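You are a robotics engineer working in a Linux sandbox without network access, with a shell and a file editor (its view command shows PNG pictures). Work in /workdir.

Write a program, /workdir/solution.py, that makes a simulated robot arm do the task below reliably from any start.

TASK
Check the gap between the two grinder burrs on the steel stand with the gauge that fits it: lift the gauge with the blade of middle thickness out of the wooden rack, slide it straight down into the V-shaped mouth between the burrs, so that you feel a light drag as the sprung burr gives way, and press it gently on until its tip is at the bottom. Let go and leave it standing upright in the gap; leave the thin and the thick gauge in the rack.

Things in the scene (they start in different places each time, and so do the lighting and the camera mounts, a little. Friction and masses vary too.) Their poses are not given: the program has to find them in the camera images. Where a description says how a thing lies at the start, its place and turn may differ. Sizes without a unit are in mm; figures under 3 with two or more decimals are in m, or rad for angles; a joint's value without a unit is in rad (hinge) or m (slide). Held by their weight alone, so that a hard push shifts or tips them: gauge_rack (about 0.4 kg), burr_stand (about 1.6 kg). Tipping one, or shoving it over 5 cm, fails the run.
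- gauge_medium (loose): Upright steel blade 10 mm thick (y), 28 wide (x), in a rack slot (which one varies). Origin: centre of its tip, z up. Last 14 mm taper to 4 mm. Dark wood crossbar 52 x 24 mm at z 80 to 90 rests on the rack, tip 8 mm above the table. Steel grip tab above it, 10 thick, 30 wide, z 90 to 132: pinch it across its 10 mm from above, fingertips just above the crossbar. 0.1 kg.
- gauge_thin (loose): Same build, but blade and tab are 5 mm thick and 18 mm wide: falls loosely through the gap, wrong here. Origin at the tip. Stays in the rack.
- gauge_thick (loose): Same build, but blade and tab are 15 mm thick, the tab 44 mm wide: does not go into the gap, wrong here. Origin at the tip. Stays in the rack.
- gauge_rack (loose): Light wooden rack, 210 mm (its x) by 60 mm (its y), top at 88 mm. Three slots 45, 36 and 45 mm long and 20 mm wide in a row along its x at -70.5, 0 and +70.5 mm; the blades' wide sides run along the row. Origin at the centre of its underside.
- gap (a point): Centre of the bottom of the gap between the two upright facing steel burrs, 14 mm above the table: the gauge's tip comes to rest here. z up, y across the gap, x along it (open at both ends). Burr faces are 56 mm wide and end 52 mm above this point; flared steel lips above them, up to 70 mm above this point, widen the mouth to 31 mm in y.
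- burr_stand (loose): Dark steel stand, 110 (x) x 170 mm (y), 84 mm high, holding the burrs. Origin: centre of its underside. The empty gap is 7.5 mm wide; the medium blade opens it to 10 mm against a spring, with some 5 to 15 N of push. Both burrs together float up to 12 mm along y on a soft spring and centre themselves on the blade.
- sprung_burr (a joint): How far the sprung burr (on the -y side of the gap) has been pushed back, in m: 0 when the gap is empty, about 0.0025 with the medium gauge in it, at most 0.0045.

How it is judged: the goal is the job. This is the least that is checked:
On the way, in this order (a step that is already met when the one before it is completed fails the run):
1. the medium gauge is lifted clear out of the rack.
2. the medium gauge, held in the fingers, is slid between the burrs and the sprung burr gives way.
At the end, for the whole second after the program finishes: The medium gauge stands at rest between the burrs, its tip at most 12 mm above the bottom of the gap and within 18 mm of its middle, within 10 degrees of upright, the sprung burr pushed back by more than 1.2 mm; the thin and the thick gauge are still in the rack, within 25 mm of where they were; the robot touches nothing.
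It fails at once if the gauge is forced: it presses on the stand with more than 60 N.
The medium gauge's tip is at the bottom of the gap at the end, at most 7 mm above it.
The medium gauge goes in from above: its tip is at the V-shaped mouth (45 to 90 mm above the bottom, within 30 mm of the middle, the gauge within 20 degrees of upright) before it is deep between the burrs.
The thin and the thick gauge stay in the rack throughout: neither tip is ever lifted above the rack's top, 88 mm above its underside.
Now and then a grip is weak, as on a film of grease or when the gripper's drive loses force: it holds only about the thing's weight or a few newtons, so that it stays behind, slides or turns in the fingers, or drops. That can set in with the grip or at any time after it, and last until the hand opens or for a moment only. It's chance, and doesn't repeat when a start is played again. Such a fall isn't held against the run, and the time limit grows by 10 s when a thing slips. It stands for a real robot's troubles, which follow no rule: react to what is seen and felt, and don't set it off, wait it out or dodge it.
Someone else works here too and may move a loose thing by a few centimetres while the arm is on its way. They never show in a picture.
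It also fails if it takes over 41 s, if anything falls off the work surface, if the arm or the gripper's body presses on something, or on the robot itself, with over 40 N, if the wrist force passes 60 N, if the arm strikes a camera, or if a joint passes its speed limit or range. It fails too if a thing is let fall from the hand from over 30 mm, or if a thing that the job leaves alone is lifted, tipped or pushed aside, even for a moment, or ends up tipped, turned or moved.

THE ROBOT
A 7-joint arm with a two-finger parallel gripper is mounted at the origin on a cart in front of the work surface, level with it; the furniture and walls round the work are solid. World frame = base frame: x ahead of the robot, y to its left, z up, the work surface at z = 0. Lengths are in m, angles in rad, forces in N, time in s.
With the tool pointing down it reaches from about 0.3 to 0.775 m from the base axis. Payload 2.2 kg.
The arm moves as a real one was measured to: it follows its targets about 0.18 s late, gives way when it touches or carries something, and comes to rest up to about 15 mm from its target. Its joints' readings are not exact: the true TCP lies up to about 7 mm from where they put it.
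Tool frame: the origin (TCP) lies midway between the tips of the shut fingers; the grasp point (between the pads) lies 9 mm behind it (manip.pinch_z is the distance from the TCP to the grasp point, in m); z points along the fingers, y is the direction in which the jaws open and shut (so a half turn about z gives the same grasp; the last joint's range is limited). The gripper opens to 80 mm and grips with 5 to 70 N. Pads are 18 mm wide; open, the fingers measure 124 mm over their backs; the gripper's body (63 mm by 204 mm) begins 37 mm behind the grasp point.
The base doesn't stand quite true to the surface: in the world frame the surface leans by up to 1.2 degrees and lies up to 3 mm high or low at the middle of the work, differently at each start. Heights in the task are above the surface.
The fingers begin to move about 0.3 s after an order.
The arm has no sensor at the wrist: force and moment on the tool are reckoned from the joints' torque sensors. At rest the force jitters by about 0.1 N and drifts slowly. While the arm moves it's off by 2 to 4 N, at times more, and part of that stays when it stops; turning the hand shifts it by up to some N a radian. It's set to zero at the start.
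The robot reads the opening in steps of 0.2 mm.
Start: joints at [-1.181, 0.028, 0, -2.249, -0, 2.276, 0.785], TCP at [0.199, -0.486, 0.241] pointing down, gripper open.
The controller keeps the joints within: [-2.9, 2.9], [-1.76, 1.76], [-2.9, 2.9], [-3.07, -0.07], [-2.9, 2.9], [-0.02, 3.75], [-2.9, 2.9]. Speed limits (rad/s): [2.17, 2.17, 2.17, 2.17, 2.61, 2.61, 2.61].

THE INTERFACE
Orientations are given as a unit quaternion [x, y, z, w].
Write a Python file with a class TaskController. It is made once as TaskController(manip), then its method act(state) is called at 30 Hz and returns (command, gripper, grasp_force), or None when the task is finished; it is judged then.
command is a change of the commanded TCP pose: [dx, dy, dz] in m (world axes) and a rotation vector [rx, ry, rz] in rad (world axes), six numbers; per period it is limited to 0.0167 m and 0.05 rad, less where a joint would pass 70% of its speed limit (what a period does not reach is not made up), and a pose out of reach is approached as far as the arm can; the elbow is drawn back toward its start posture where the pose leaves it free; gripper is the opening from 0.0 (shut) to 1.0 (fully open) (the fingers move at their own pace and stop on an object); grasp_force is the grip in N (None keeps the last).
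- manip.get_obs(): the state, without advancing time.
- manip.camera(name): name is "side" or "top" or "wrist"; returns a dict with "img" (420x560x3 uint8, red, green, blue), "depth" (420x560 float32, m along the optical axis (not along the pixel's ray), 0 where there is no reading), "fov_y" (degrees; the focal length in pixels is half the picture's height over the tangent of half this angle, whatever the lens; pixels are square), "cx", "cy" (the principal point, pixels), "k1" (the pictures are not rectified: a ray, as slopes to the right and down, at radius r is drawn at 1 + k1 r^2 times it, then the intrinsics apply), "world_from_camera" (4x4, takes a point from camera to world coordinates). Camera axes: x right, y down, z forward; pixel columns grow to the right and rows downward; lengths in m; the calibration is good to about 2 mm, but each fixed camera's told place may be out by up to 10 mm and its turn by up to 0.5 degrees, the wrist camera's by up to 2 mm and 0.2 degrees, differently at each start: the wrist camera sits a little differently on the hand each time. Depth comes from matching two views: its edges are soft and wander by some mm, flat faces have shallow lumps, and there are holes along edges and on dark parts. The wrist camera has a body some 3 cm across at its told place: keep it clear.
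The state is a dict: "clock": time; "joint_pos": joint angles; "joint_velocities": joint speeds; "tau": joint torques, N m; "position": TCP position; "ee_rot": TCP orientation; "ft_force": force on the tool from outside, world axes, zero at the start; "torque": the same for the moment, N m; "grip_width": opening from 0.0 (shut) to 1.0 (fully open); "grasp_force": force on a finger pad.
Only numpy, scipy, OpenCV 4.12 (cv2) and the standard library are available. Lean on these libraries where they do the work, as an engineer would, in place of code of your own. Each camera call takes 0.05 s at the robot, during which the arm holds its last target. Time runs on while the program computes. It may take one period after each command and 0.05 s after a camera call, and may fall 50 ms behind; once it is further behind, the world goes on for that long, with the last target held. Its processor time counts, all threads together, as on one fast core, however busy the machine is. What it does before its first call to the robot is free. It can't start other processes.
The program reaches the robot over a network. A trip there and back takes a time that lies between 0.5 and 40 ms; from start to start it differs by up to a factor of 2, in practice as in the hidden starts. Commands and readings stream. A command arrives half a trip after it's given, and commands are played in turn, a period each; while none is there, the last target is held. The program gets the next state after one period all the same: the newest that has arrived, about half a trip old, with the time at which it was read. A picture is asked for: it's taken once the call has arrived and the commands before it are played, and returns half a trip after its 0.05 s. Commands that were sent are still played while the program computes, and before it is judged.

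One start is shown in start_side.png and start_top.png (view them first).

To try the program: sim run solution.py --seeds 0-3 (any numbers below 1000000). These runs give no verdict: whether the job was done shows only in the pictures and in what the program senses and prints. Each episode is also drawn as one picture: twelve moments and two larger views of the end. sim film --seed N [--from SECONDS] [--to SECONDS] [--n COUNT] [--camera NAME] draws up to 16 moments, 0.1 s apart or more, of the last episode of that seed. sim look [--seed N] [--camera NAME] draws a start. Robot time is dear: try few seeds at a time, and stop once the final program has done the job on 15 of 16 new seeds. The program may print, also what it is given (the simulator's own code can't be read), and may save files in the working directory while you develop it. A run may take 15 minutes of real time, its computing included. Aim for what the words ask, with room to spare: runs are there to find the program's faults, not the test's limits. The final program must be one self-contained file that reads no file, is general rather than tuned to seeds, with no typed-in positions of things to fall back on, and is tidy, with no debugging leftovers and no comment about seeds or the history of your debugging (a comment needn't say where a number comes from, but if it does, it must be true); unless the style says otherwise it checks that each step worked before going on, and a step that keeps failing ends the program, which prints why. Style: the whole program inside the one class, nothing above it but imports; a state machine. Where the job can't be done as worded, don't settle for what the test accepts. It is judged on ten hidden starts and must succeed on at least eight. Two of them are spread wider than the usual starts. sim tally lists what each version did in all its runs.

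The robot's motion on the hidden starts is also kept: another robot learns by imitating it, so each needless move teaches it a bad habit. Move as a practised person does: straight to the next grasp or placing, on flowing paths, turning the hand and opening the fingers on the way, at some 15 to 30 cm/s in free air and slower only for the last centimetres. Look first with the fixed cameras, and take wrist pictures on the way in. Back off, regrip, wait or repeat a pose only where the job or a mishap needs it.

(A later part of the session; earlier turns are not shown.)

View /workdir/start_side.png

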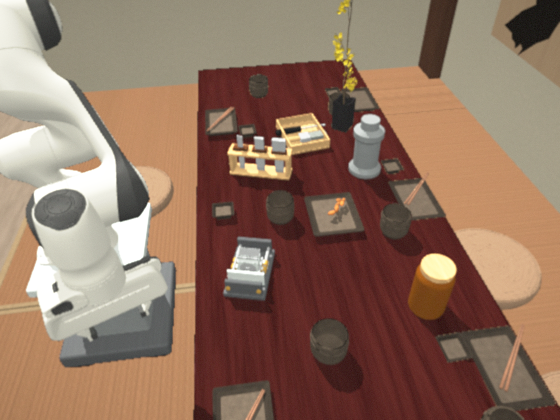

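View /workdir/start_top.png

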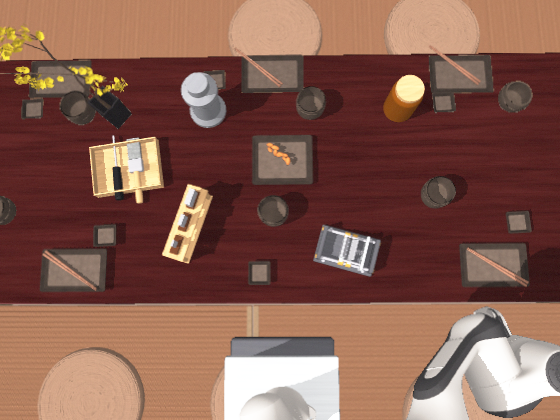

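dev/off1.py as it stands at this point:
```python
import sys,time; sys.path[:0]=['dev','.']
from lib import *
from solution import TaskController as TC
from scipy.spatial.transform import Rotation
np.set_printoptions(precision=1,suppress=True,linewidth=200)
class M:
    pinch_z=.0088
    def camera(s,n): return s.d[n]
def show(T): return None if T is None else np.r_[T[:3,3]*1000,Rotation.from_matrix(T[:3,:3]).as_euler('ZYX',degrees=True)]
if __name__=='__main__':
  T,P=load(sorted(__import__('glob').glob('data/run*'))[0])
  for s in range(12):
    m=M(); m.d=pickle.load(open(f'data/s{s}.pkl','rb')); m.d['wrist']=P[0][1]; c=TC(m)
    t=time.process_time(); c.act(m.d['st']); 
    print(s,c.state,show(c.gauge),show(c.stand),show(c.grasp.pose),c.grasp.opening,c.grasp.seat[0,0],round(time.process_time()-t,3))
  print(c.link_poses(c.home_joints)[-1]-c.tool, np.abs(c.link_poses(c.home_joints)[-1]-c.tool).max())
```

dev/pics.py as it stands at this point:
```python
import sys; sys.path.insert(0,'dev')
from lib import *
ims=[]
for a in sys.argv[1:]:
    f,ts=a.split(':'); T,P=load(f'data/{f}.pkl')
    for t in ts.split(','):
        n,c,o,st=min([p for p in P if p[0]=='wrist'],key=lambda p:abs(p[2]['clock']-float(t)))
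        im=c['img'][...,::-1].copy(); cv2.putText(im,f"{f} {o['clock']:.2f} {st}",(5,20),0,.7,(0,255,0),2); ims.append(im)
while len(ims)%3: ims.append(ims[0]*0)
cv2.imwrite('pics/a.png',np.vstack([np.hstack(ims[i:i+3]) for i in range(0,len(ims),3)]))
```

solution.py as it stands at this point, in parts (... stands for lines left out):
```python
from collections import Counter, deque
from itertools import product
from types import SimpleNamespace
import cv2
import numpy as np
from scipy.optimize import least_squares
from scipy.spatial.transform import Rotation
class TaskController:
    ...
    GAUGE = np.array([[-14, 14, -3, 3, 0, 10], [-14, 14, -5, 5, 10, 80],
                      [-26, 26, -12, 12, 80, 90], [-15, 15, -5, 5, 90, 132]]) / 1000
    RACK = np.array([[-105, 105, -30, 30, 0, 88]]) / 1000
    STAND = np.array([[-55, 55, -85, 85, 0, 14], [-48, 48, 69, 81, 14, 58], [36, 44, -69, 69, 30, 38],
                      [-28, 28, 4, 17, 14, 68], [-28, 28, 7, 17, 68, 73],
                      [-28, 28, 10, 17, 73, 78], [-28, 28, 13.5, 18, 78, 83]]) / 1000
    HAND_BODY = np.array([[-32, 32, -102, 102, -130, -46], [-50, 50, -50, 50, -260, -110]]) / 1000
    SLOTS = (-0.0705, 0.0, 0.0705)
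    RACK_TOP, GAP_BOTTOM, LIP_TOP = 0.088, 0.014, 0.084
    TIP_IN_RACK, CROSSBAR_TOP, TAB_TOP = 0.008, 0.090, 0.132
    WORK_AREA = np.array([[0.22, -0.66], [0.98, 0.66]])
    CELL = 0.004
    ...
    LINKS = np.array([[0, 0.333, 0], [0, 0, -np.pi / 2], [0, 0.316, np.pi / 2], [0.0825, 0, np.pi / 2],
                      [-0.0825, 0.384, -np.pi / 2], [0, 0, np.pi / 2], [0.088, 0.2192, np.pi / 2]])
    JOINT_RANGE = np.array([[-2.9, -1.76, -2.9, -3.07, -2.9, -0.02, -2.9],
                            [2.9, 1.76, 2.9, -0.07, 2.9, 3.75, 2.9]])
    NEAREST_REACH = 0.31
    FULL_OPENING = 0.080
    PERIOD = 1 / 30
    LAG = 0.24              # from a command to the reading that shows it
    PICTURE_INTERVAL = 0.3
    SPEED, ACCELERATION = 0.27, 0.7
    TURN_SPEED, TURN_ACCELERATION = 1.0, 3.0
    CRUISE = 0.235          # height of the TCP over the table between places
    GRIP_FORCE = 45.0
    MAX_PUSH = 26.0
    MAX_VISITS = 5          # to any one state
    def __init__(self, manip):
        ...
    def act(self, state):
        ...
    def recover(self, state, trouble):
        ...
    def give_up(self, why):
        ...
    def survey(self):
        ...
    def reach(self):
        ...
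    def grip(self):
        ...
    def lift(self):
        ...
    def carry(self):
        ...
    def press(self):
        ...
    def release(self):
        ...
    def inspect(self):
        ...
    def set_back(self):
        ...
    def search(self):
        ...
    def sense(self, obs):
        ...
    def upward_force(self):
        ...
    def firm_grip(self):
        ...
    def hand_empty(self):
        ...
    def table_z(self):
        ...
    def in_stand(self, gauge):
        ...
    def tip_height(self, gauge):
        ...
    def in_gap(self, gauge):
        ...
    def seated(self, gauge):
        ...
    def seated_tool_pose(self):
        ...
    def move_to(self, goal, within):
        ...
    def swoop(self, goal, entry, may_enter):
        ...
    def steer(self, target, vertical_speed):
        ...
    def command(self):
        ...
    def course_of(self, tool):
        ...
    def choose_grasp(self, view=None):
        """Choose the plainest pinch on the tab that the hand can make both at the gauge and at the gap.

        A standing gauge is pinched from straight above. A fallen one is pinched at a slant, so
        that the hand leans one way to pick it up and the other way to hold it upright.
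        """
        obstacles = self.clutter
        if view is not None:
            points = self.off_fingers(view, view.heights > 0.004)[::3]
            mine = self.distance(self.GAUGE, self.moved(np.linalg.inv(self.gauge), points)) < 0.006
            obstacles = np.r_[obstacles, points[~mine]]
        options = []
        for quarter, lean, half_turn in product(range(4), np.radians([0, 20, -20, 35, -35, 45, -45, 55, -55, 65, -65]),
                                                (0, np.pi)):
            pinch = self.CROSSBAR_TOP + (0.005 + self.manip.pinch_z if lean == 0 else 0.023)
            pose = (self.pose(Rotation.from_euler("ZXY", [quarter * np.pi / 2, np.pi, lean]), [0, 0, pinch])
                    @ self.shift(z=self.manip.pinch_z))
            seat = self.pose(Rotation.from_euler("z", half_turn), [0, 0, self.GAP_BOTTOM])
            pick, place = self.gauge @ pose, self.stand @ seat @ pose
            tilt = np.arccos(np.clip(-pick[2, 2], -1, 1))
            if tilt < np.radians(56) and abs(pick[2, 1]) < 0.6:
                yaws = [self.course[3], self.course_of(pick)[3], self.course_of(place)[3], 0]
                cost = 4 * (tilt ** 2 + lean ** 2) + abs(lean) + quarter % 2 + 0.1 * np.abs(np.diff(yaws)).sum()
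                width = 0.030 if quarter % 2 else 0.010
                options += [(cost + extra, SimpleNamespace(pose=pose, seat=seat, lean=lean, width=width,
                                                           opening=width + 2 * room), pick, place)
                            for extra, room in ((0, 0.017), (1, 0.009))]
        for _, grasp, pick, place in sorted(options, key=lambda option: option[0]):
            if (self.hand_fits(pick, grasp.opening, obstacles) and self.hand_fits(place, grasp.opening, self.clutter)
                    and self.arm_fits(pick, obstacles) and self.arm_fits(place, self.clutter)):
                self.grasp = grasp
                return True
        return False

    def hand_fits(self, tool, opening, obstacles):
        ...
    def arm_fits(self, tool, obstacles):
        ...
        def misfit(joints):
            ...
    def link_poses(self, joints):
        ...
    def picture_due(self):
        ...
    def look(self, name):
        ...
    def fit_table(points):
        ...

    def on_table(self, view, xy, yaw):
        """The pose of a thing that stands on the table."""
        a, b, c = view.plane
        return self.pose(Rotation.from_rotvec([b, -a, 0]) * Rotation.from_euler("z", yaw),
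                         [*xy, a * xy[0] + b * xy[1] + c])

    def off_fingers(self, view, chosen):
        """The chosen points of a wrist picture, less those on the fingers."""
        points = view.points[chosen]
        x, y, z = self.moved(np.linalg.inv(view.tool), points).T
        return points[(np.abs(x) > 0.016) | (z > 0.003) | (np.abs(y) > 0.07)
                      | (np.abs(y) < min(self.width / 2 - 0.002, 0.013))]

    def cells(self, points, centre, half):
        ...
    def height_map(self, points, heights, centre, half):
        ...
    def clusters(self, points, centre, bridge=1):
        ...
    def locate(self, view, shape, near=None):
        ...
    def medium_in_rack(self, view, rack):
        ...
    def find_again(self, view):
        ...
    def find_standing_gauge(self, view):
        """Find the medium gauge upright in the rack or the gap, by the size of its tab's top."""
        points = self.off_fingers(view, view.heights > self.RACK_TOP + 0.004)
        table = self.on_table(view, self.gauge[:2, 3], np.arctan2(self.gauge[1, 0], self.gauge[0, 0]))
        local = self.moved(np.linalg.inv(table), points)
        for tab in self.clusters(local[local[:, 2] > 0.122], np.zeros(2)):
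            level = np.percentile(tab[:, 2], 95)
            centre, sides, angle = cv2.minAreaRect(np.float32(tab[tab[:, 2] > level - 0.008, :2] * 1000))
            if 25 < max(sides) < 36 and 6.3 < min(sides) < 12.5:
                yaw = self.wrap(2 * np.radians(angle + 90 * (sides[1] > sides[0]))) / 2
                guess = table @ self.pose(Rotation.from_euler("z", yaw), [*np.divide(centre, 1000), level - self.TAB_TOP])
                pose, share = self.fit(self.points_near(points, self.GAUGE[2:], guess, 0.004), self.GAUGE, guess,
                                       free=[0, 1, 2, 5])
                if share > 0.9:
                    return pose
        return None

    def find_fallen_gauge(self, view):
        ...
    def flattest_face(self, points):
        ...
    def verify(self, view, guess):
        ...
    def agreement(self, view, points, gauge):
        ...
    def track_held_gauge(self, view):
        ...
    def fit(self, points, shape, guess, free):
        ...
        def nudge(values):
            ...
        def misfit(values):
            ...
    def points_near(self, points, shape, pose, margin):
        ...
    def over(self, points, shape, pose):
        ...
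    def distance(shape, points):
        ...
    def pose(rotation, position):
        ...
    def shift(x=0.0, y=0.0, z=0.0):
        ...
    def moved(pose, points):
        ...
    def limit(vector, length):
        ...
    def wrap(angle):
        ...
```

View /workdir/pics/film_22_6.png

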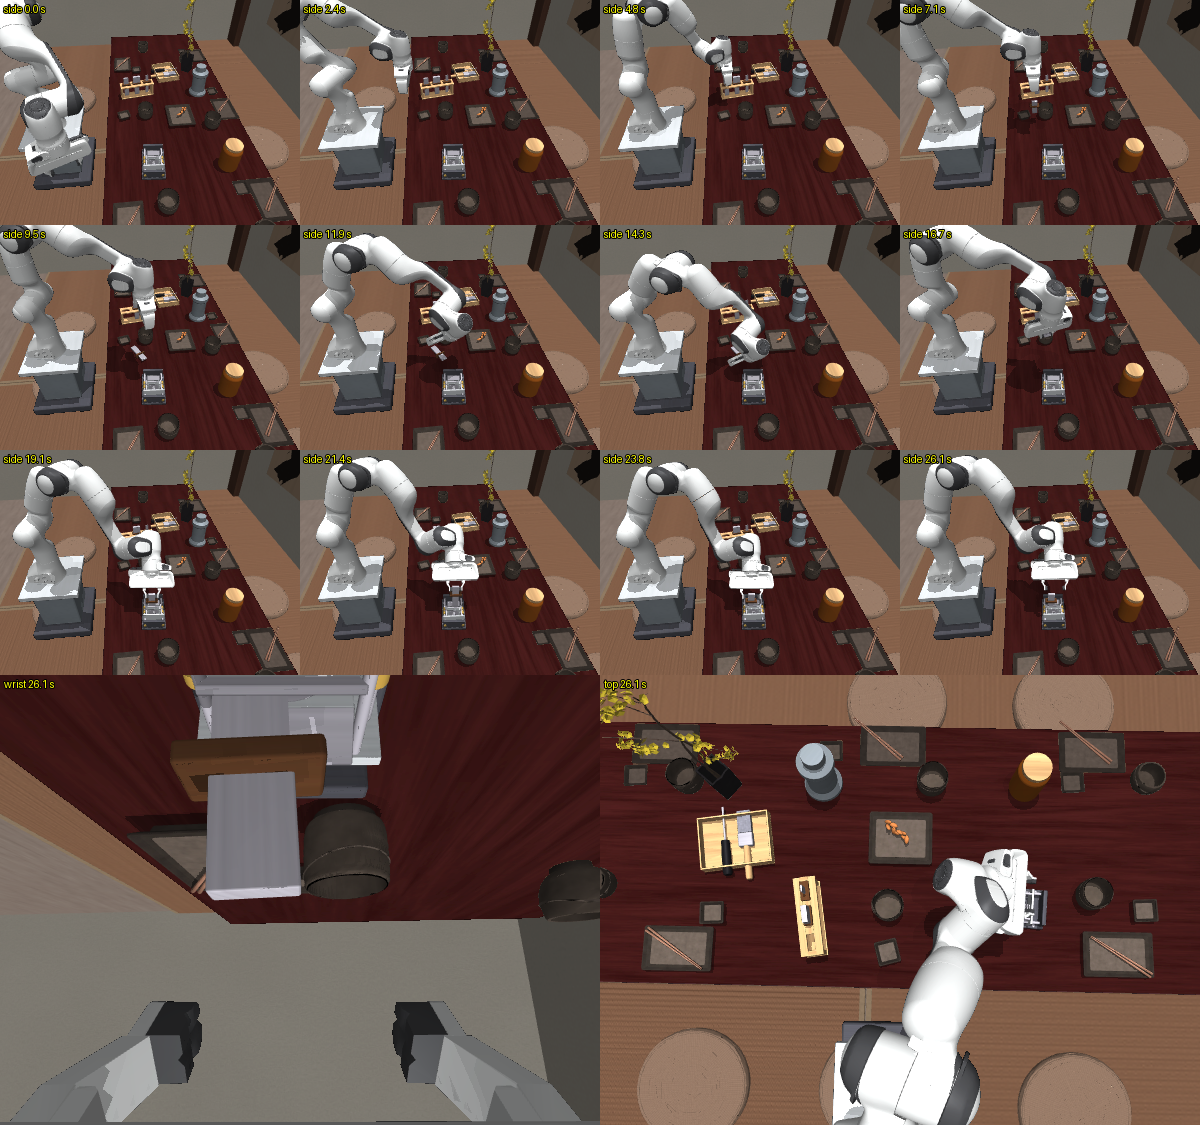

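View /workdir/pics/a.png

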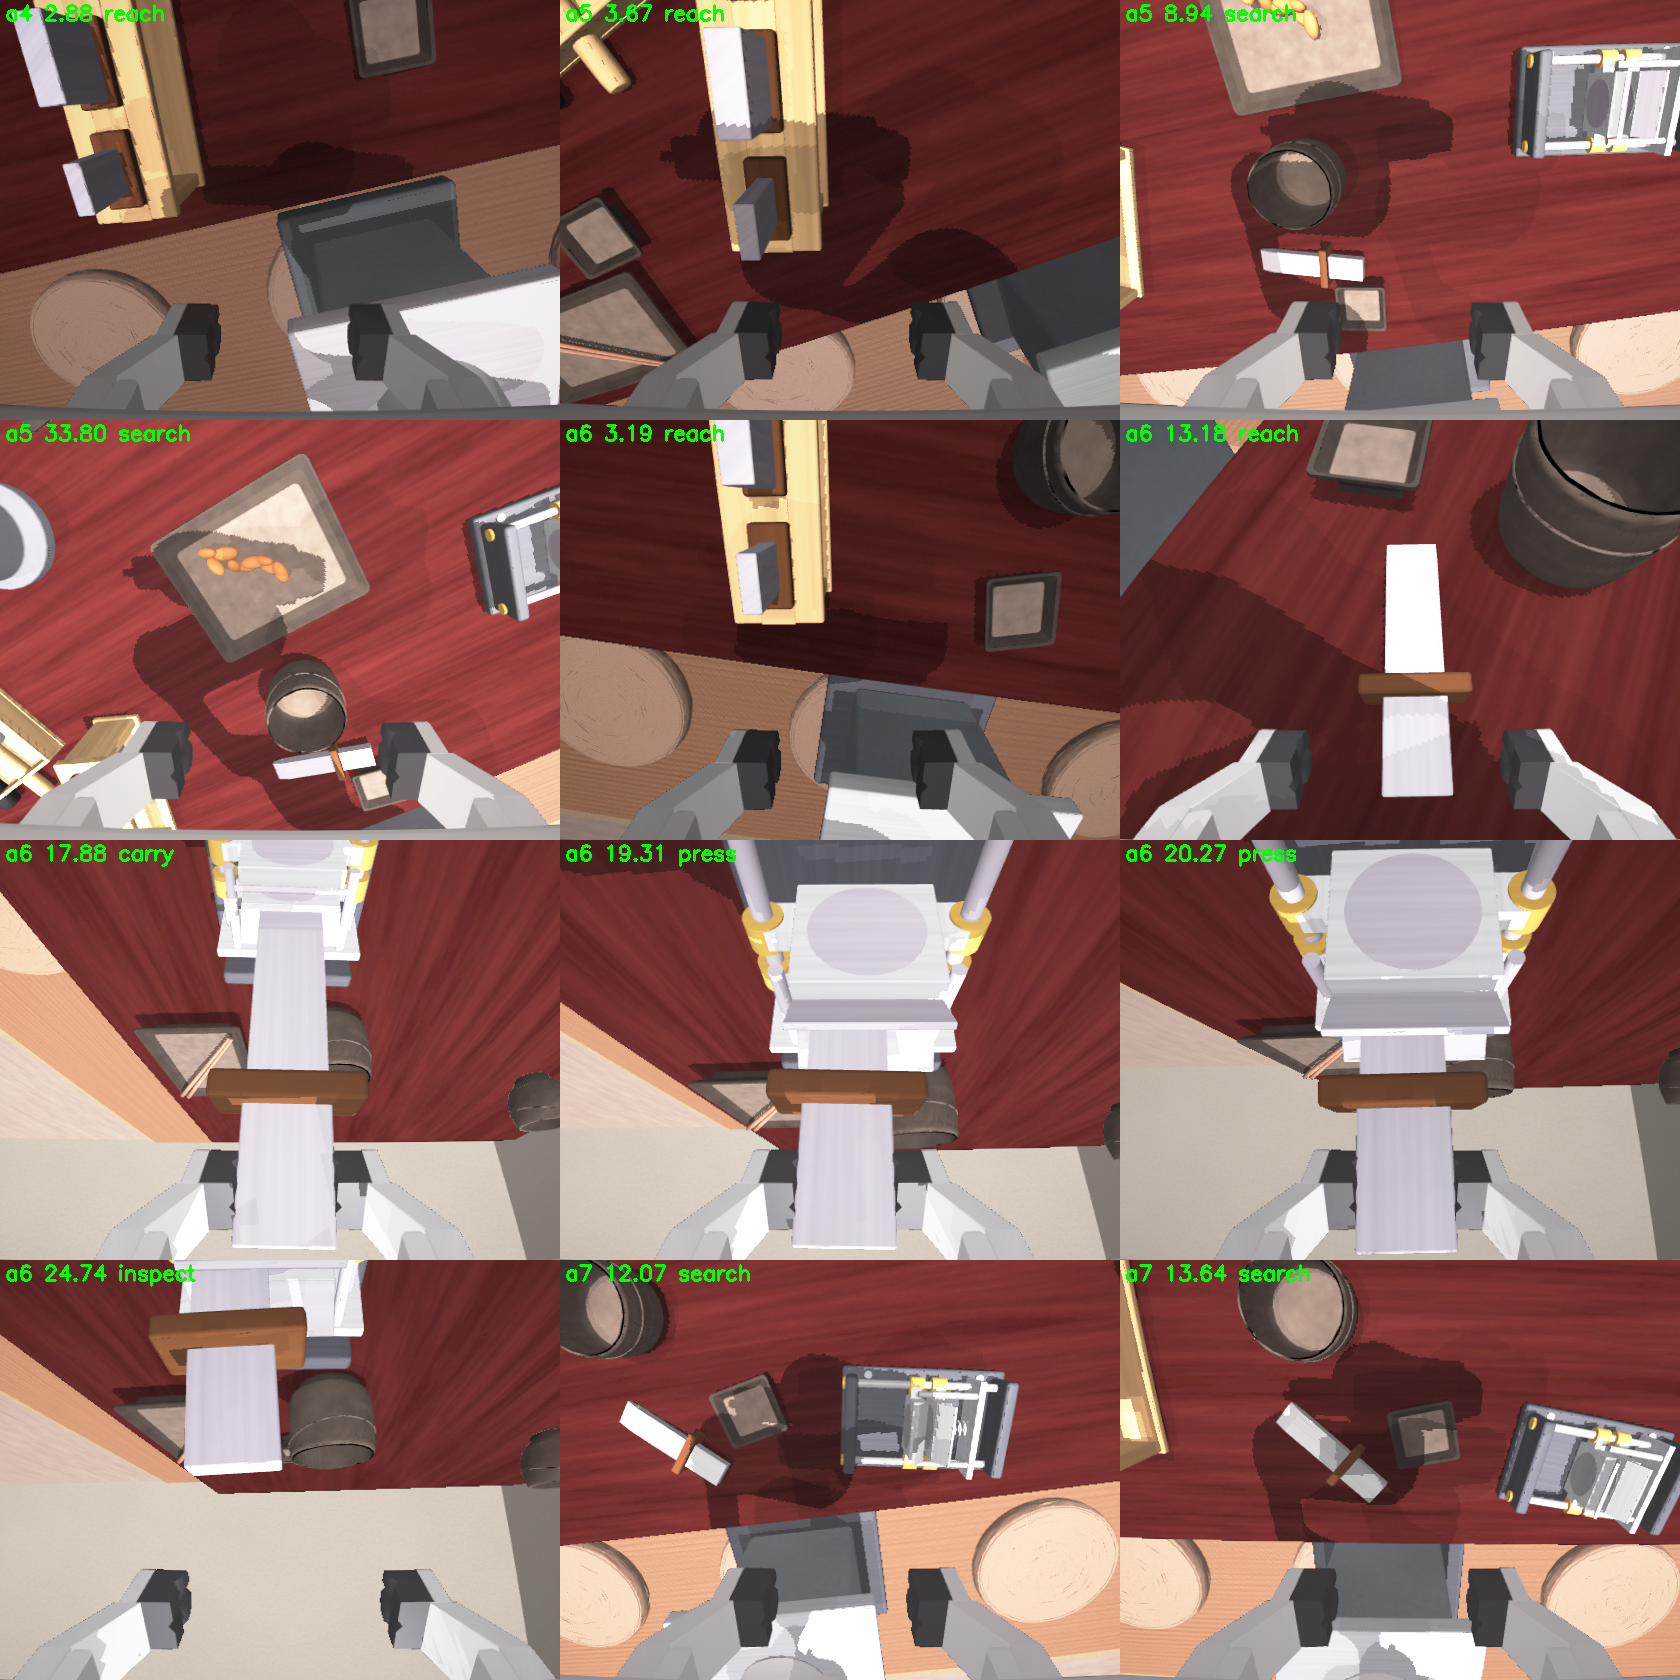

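```bash
cd /workdir; python3 - <<'E'
s=open('solution.py').read()
a=s.index('    def off_fingers'); b=s.index('    def cells')
s=s[:a]+'''    def off_hand(self, view, chosen):
        """The chosen points of a wrist picture, less those on the fingers and the gripper's body."""
        points = view.points[chosen]
        x, y, z = np.abs(self.moved(np.linalg.inv(view.tool), points) - [0, 0, -0.1]).T
        fingers = (x < 0.018) & (y > min(self.width / 2 - 0.002, 0.013)) & (y < 0.075) & (z < 0.104)
        body = (x < 0.045) & (y < 0.115) & (z < 0.06)
        return points[~fingers & ~body]

'''+s[b:]
s=s.replace('off_fingers','off_hand')
open('solution.py','w').write(s)
E
cat > dev/replay.py <<'E'
from off1 import *
def setup(f):
    T,P=load(f if '/' in f else f'data/{f}.pkl'); m=M(); m.d={'wrist':P[0][1],'top':P[1][1]}; c=TC(m); c.act(P[0][2]); return c,m,T,P[2:]
def at(c,m,P,t):
    n,p,o,st=min(P,key=lambda p:abs(p[2]['clock']-t)); m.d['wrist']=p; c.sense(o); return c.look('wrist')
E
cat > dev/t1.py <<'E'
from replay import *
orig=cv2.minAreaRect
def mar(p):
    r=orig(p); print('    rect',np.round(r[1],1),len(p)); return r
for f,ts in (('a5',(3.67,3.98)),('a6',(2.89,3.19)),('a7',(3.04,))):
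    c,m,T,P=setup(f); cv2.minAreaRect=mar
    of=c.fit
    def fit(*a,**k):
        r=of(*a,**k); print('    share',r[1]); return r
    c.fit=fit
    for t in ts:
        print(f,t); print(show(c.find_standing_gauge(at(c,m,P,t))))
    cv2.minAreaRect=orig
for f in ('a5','a6','a7'):
    c,m,T,P=setup(f)
    for p in P:
        if p[3] in('search','carry','inspect'):
            v=at(c,m,P,p[2]['clock']); r=c.locate(v,c.STAND,near=c.stand); print(f,round(p[2]['clock'],2),show(r),np.round(c.dbg,2).tolist())
E
cd dev; ln -sfn ../data data; ln -sfn ../pics pics; ln -sfn ../solution.py solution.py; OMP_NUM_THREADS=1 python3 t1.py
```

```text
a5 3.67
    rect [29.6 11.5] 332
    share 1.0
[494.  320.3  13.3 -22.1  -0.8   1.1]
a5 3.98
    rect [ 9.4 29.6] 351
    share 1.0
[493.9 321.7  13.3 -22.3  -0.8   1.2]
a6 2.89
    rect [27.7 13.1] 305
    rect [14.4  8.9] 172
None
a6 3.19
    rect [29.2 12.6] 343
    rect [14.6 25.4] 593
None
a7 3.04
    rect [29.  13.4] 306
    rect [15.6  4.7] 147
None
a5 8.94 [ 596.9 -302.9   -1.    -7.5   -0.6   -0.1] [0.35, 0.91]
a5 16.7 [ 604.5 -306.9    3.7   -7.2   -1.2   -0.2] [0.28, 0.85]
a5 19.78 [ 607.8 -299.5   -0.2   -7.2   -1.1    0.6] [0.29, 0.83]
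a5 22.19 [ 597.4 -303.1   -0.1   -7.5   -0.9   -0.1] [0.52, 0.88]
a5 24.07 None [0.65, 0.79]
a5 27.13 [ 605.3 -300.3    0.2   -8.1   -1.2    0.6] [0.28, 0.82]
a5 29.48 [ 599.8 -301.3   -0.5   -7.7   -1.1    0.1] [0.6, 0.87]
a5 31.81 None [0.87, 0.57]
a5 33.8 None [0.68, 0.79]
a6 8.79 [ 530.  -334.1    7.6   -4.5    0.4   -1. ] [0.25, 0.9]
a6 16.94 None [0.77, 0.68]
a6 17.24 [ 532.3 -334.7    6.1   -3.9    0.4   -1.1] [0.66, 0.93]
a6 17.57 [ 532.9 -330.8    6.4   -3.5    0.2   -0.8] [0.67, 0.83]
a6 17.88 None [0.62, 0.78]
a6 21.44 [ 531.3 -327.8    5.9   -3.6    0.3   -0.4] [0.6, 0.81]
a6 21.74 None [0.72, 0.96]
a6 24.74 None [0.74, 0.54]
a7 6.38 None [0.99, 0.0]
a7 12.07 [ 411.6 -244.4   -0.3   -9.6   -0.9   -0. ] [0.25, 0.93]
a7 13.64 [ 413.3 -242.8    1.2   -9.3   -1.2    0.2] [0.29, 0.9]
a7 15.03 [ 414.5 -242.7    2.3   -9.2   -1.3    0.3] [0.27, 0.9]
a7 16.93 [ 412.9 -242.8    0.5   -9.3   -1.     0.1] [0.22, 0.92]
```

```bash
cd /workdir/dev; cat > t2.py <<'E'
from replay import *
import glob
for f in ['a4','a5','a6','a7']+glob.glob('data/old/run*'):
    c,m,T,P=setup(f)
    for p in P:
        if (p[3]=='reach' and p[2]['clock']<4.3) or p[3]=='inspect':
            v=at(c,m,P,p[2]['clock']); pts=c.off_hand(v,v.heights>.092)
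            tb=c.on_table(v,c.tool[:2,3],0); loc=c.moved(np.linalg.inv(tb),pts); out=[]
            for tab in c.clusters(loc[loc[:,2]>.122],np.zeros(2)):
                lv=np.percentile(tab[:,2],95)
                out.append([tuple(sorted(np.round(cv2.minAreaRect(np.float32(tab[tab[:,2]>lv-d,:2]*1000))[1],1).tolist())) for d in (.002,.004)])
            print(f[-8:],round(p[2]['clock'],1),*out)
E
python3 t2.py
```

```text
a4 2.9 [(9.7, 28.8), (10.5, 28.5)] [(15.0, 42.0), (16.5, 42.0)]
a4 3.4 [(9.2, 28.4), (10.2, 28.8)] [(15.1, 39.3), (15.3, 39.4)]
a4 3.7 [(8.5, 28.7), (8.5, 30.0)] [(13.7, 41.7), (13.7, 42.0)]
a4 4.0 [(8.8, 28.5), (8.9, 30.4)] [(13.7, 41.0), (14.0, 41.4)]
a4 4.3 [(8.3, 26.8), (8.5, 26.9)] [(13.8, 41.4), (14.2, 41.9)]
a5 3.4 [(9.5, 28.2), (9.5, 28.2)] [(15.0, 41.9), (15.3, 41.9)]
a5 3.7 [(9.0, 29.3), (9.2, 30.0)] [(14.7, 42.7), (15.1, 42.9)]
a5 4.0 [(8.8, 29.6), (9.4, 29.6)] [(14.3, 41.7), (14.3, 41.7)]
a6 2.9 [(9.3, 27.7), (9.6, 27.7)] [(8.0, 14.1), (8.2, 14.7)]
a6 3.2 [(9.4, 28.9), (10.3, 29.2)] [(14.0, 24.7), (14.6, 24.9)]
a6 3.5 [(8.6, 28.3), (8.9, 30.5)] [(13.9, 37.6), (14.3, 38.6)]
a6 3.8 [(8.2, 28.9), (8.2, 31.2)] [(13.5, 42.2), (13.5, 42.3)]
a6 4.1 [(8.1, 29.6), (8.6, 31.2)] [(13.7, 42.3), (14.1, 42.4)]
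a6 24.7 [(8.0, 27.5), (8.1, 28.9)]
a7 3.0 [(10.4, 27.2), (10.8, 27.1)] [(4.7, 15.6), (4.7, 15.6)]
a7 3.3 [(9.0, 28.2), (9.3, 28.2)] [(4.3, 15.9), (4.5, 16.0)]
a7 3.6 [(8.9, 29.5), (8.9, 29.8)] [(4.4, 16.6), (4.4, 16.7)]
a7 3.9 [(8.8, 28.8), (8.8, 29.1)] [(4.1, 16.6), (4.3, 16.7)]
1411.pkl 2.7 [(4.1, 14.8), (6.0, 14.9)] [(9.8, 27.2), (10.0, 27.4)]
1411.pkl 3.0 [(3.8, 16.1), (3.8, 16.1)] [(9.2, 28.8), (9.5, 29.0)] [(14.2, 19.6), (14.7, 19.7)]
1411.pkl 3.3 [(8.0, 29.9), (8.7, 31.0)] [(3.1, 16.5), (3.1, 17.3)] [(13.8, 42.5), (14.0, 42.7)]
1411.pkl 3.7 [(8.6, 29.2), (8.6, 29.7)] [(2.7, 15.7), (2.7, 15.7)] [(13.8, 42.7), (14.2, 42.9)]
1411.pkl 11.2 [(8.3, 28.8), (8.3, 28.8)]
1415.pkl 3.1 [(9.1, 27.5), (9.4, 29.0)] [(4.8, 15.0), (4.8, 15.7)]
1415.pkl 3.4 [(9.1, 29.3), (9.3, 29.7)] [(4.1, 16.1), (4.2, 16.1)]
1415.pkl 3.7 [(8.7, 28.7), (8.7, 28.7)] [(4.4, 15.0), (4.4, 15.0)]
1415.pkl 4.1 [(8.6, 28.7), (8.6, 30.2)] [(4.0, 16.3), (4.1, 16.2)]
1415.pkl 12.5 [(8.0, 28.2), (8.3, 28.3)]
1414.pkl 3.0 [(14.3, 42.0), (14.3, 42.6)] [(10.4, 27.5), (10.4, 27.5)] [(4.3, 16.1), (4.4, 16.1)]
1414.pkl 3.4 [(14.1, 41.5), (14.3, 41.9)] [(9.6, 27.7), (9.6, 28.2)]
1414.pkl 3.7 [(9.1, 28.8), (9.1, 29.6)] [(13.4, 44.4), (13.7, 44.4)]
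1414.pkl 4.0 [(8.7, 28.4), (8.9, 28.5)] [(12.8, 25.2), (13.7, 25.1)]
1414.pkl 11.0 [(8.1, 28.8), (8.1, 28.9)]
1416.pkl 2.7 [(4.1, 15.6), (4.1, 15.6)] [(13.6, 41.4), (14.3, 41.5)] [(9.9, 27.5), (10.1, 27.5)]
1416.pkl 3.0 [(4.0, 15.5), (4.0, 15.6)] [(8.9, 28.3), (8.9, 28.4)]
1416.pkl 3.4 [(8.2, 28.9), (8.2, 29.2)] [(3.1, 16.3), (3.1, 16.5)] [(12.0, 12.8), (11.6, 13.7)]
1416.pkl 3.7 [(8.5, 28.4), (8.6, 28.5)] [(2.7, 13.9), (2.7, 13.9)]
1416.pkl 11.1 [(8.1, 28.6), (8.3, 28.6)]
```

```bash
cd /workdir; sed -i 's/tab\[:, 2\] > level - 0.008/tab[:, 2] > level - 0.003/; s/25 < max(sides) < 36 and 6.3 < min(sides) < 12.5/24 < max(sides) < 35 and 6.5 < min(sides) < 12/' solution.py; cd dev; cat > t3.py <<'E'
from replay import *
for f,ts in (('a5',(8.94,22.19,24.07,29.48,31.81,33.8)),('a6',(8.79,)),('a7',(12.07,13.64,15.03,16.93))):
    c,m,T,P=setup(f); ov=c.verify
    def ver(v,g):
        r=ov(v,g)
        if c.dbg[0]>100: print('       ',show(g),c.dbg, r[1])
        return r
    c.verify=ver
    for t in ts:
        v=at(c,m,P,t); c.gauge=c.shift(.48,.05,.13); st=c.locate(v,c.STAND,near=c.stand)
        if st is not None: c.stand=st
        print(f,t); g=c.find_fallen_gauge(v); print(show(g))
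E
OMP_NUM_THREADS=1 python3 t3.py
```

```text
a5 8.94
        [469.1 109.5  -0.3  -2.8   3.4  83.9] (np.int64(620), np.int64(26), 125) 542
        [468.8 101.5   0.6  -2.8   3.4  83.9] (np.int64(622), np.int64(26), 125) 544
        [469.5 117.4  -1.1  -2.8   3.4  83.9] (np.int64(620), np.int64(26), 125) 542
        [ 592.   -15.6   55.4 -149.6  -86.7   91.5] (np.int64(115), np.int64(249), 171) 0
        [ 828.7   10.8   52.8 -157.4  -78.2  179.4] (np.int64(120), np.int64(171), 22) 0
        [ 705.2  -39.    24.9 -157.4  -78.2   -0.6] (np.int64(113), np.int64(127), 0) 0
        [ 821.4    7.9   51.1 -157.4  -78.2  179.4] (np.int64(113), np.int64(216), 44) 0
[474.8 109.4   0.2 -11.9  -0.7  84.1]
a5 22.19
        [479.5 111.6  -0.9 -13.4   2.3  83.4] (np.int64(489), np.int64(11), 65) 456
        [477.7 103.8  -0.  -13.4   2.3  83.4] (np.int64(487), np.int64(14), 64) 445
        [448.8 -20.   14.7 166.6  -2.3  96.6] (np.int64(395), np.int64(89), 59) 0
        [608.7   3.4  53.5  31.3 -88.1 -48.8] (np.int64(106), np.int64(185), 149) 0
[476.3 109.9   0.2 -11.5  -1.6  84. ]
a5 24.07
        [473.8 112.3   0.6  -3.9   1.3  83.8] (np.int64(575), np.int64(22), 100) 509
        [474.3 120.2  -0.2  -3.9   1.3  83.8] (np.int64(575), np.int64(22), 100) 509
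        [473.3 104.4   1.5  -3.9   1.3  83.8] (np.int64(575), np.int64(22), 100) 509
        [ 601.6   27.1   59.2 -142.8  -85.7  166.2] (np.int64(101), np.int64(147), 146) 0
        [ 608.9   30.3   59.8 -142.8  -85.7  166.2] (np.int64(114), np.int64(154), 166) 0
[477.1 110.4   1.3 -11.9  -1.7  84.1]
a5 29.48
        [474.1 111.    0.6  -6.1   0.3  84.2] (np.int64(542), np.int64(18), 69) 488
        [474.9 118.9  -0.2  -6.1   0.3  84.2] (np.int64(542), np.int64(18), 69) 488
        [473.3 103.    1.4  -6.1   0.3  84.2] (np.int64(542), np.int64(18), 69) 488
        [ 760.   -18.3   55.5 -129.2    0.3  132.5] (np.int64(236), np.int64(288), 131) 0
        [ 769.1  -25.8   66.3 -129.2    0.3  132.5] (np.int64(155), np.int64(408), 192) 0
        [ 764.6  -22.1   60.9 -129.2    0.3  132.5] (np.int64(212), np.int64(303), 142) 0
[477.9 111.8   0.8 -11.9  -1.9  84.4]
a5 31.81
        [ 473.5   27.5    9.9 -172.    -2.6   95.9] (np.int64(271), np.int64(208), 56) 0
        [461.9 106.2   1.7   8.    2.6  84.1] (np.int64(524), np.int64(18), 95) 470
        [460.8 114.1   0.9   8.    2.6  84.1] (np.int64(524), np.int64(18), 95) 470
        [ 608.6   45.3   60.3 -103.5  -85.2  140.5] (np.int64(121), np.int64(109), 160) 0
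        [ 589.5   30.9   58.8 -103.5  -85.2  140.5] (np.int64(125), np.int64(347), 78) 0
[478.1 110.7   1.7 -12.4  -1.3  84.3]
a5 33.8
        [472.1 110.3  -0.7  -3.5   4.   83.7] (np.int64(513), np.int64(21), 82) 450
        [471.7 102.4   0.1  -3.5   4.   83.7] (np.int64(513), np.int64(21), 82) 450
        [472.5 118.3  -1.6  -3.5   4.   83.7] (np.int64(513), np.int64(21), 82) 450
        [ 595.8   -3.5   55.7   94.6  -87.7 -136.2] (np.int64(103), np.int64(201), 139) 0
        [ 601.8   -8.8   55.9   94.6  -87.7 -136.2] (np.int64(107), np.int64(213), 161) 0
[477.2 110.5  -0.3 -12.5  -0.4  83.9]
a6 8.79
        [ 527.7  -22.2   61.1   82.5  -86.  -167.9] (np.int64(162), np.int64(210), 231) 0
        [444.  -37.5   7.5  27.    0.3  83.6] (np.int64(683), np.int64(29), 144) 596
        [ 501.9 -150.8   21.7 -153.    -0.3   96.4] (np.int64(514), np.int64(164), 70) 0
        [440.4 -30.5   6.6  27.    0.3  83.6] (np.int64(683), np.int64(29), 144) 596
[445.5 -33.3   6.7  25.9   0.5  83.4]
a7 12.07
        [395.    3.3  17.3 137.9  -0.8  98.8] (np.int64(500), np.int64(271), 85) 0
        [469.1  85.5   0.1 -42.1   0.8  81.2] (np.int64(797), np.int64(15), 149) 752
        [410.9  20.9  13.6 137.9  -0.8  98.8] (np.int64(419), np.int64(326), 19) 0
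        [538.6   7.   64.1  79.5 -84.2  97.4] (np.int64(290), np.int64(215), 0) 0
        [556.3  -6.4 -59.5 176.9  -0.7   5.7] (np.int64(311), np.int64(242), 98) 0
        [530.6   7.4  64.2  79.5 -84.2  97.4] (np.int64(291), np.int64(258), 0) 0
        [ 428.6    1.5    6.7 -122.8  -87.1  114.5] (np.int64(118), np.int64(293), 0) 0
        [423.8  48.4   7.   11.1  -0.2  88.9] (np.int64(523), np.int64(225), 127) 0
        [422.3  56.2   6.9  11.1  -0.2  88.9] (np.int64(520), np.int64(227), 122) 0
        [ 449.9  -85.1    9.7 -168.9    0.2   91.1] (np.int64(426), np.int64(326), 54) 0
[465.4  81.9   3.  -41.   -1.1  84.5]
a7 13.64
        [416.9  30.9  17.4 134.7  -1.8 101.3] (np.int64(514), np.int64(277), 18) 0
        [439.1  53.1  11.1 134.7  -1.8 101.3] (np.int64(334), np.int64(216), 0) 0
        [428.   42.   14.2 134.7  -1.8 101.3] (np.int64(427), np.int64(246), 0) 0
        [557.6  15.1  63.  140.6 -89.  128. ] (np.int64(108), np.int64(723), 79) 0
        [436.5  50.1  11.8   6.7  -1.5  89.9] (np.int64(525), np.int64(365), 117) 0
        [ 452.3  -85.    11.9 -173.3    1.5   90.1] (np.int64(453), np.int64(415), 38) 0
        [435.5  58.   11.8   6.7  -1.5  89.9] (np.int64(523), np.int64(360), 94) 0
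None
a7 15.03
        [421.2  24.3  17.5 142.5   3.7  99. ] (np.int64(545), np.int64(297), 25) 0
        [469.9  86.5   5.1 -37.5  -3.7  81. ] (np.int64(899), np.int64(18), 151) 845
        [416.3  18.1  18.8 142.5   3.7  99. ] (np.int64(536), np.int64(345), 38) 0
        [427.8  49.2  12.7  11.   -2.   89.6] (np.int64(487), np.int64(383), 111) 0
        [426.3  57.   12.6  11.   -2.   89.6] (np.int64(503), np.int64(377), 64) 0
        [ 456.9 -100.    13.7 -169.     2.    90.4] (np.int64(387), np.int64(401), 0) 0
[468.6  84.    7.3 -41.   -1.3  84.8]
a7 16.93
        [468.7  84.9   3.1 -42.7  -0.6  82.3] (np.int64(788), np.int64(24), 143) 716
        [474.1  90.7   2.  -42.7  -0.6  82.3] (np.int64(787), np.int64(26), 143) 709
        [463.3  79.    4.2 -42.7  -0.6  82.3] (np.int64(787), np.int64(26), 143) 709
        [558.5  14.   60.1 137.5 -84.5 119.3] (np.int64(210), np.int64(230), 293) 0
        [556.7   6.2  60.4 137.5 -84.5 119.3] (np.int64(215), np.int64(252), 304) 0
        [419.2  49.2   9.6  13.7  -0.1  89.4] (np.int64(531), np.int64(223), 131) 0
        [421.1  41.4   9.7  13.7  -0.1  89.4] (np.int64(477), np.int64(297), 196) 0
        [ 451.4  -82.9   11.1 -166.3    0.1   90.6] (np.int64(457), np.int64(313), 50) 0
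[466.4  83.7   4.8 -40.6  -0.6  84.8]
```

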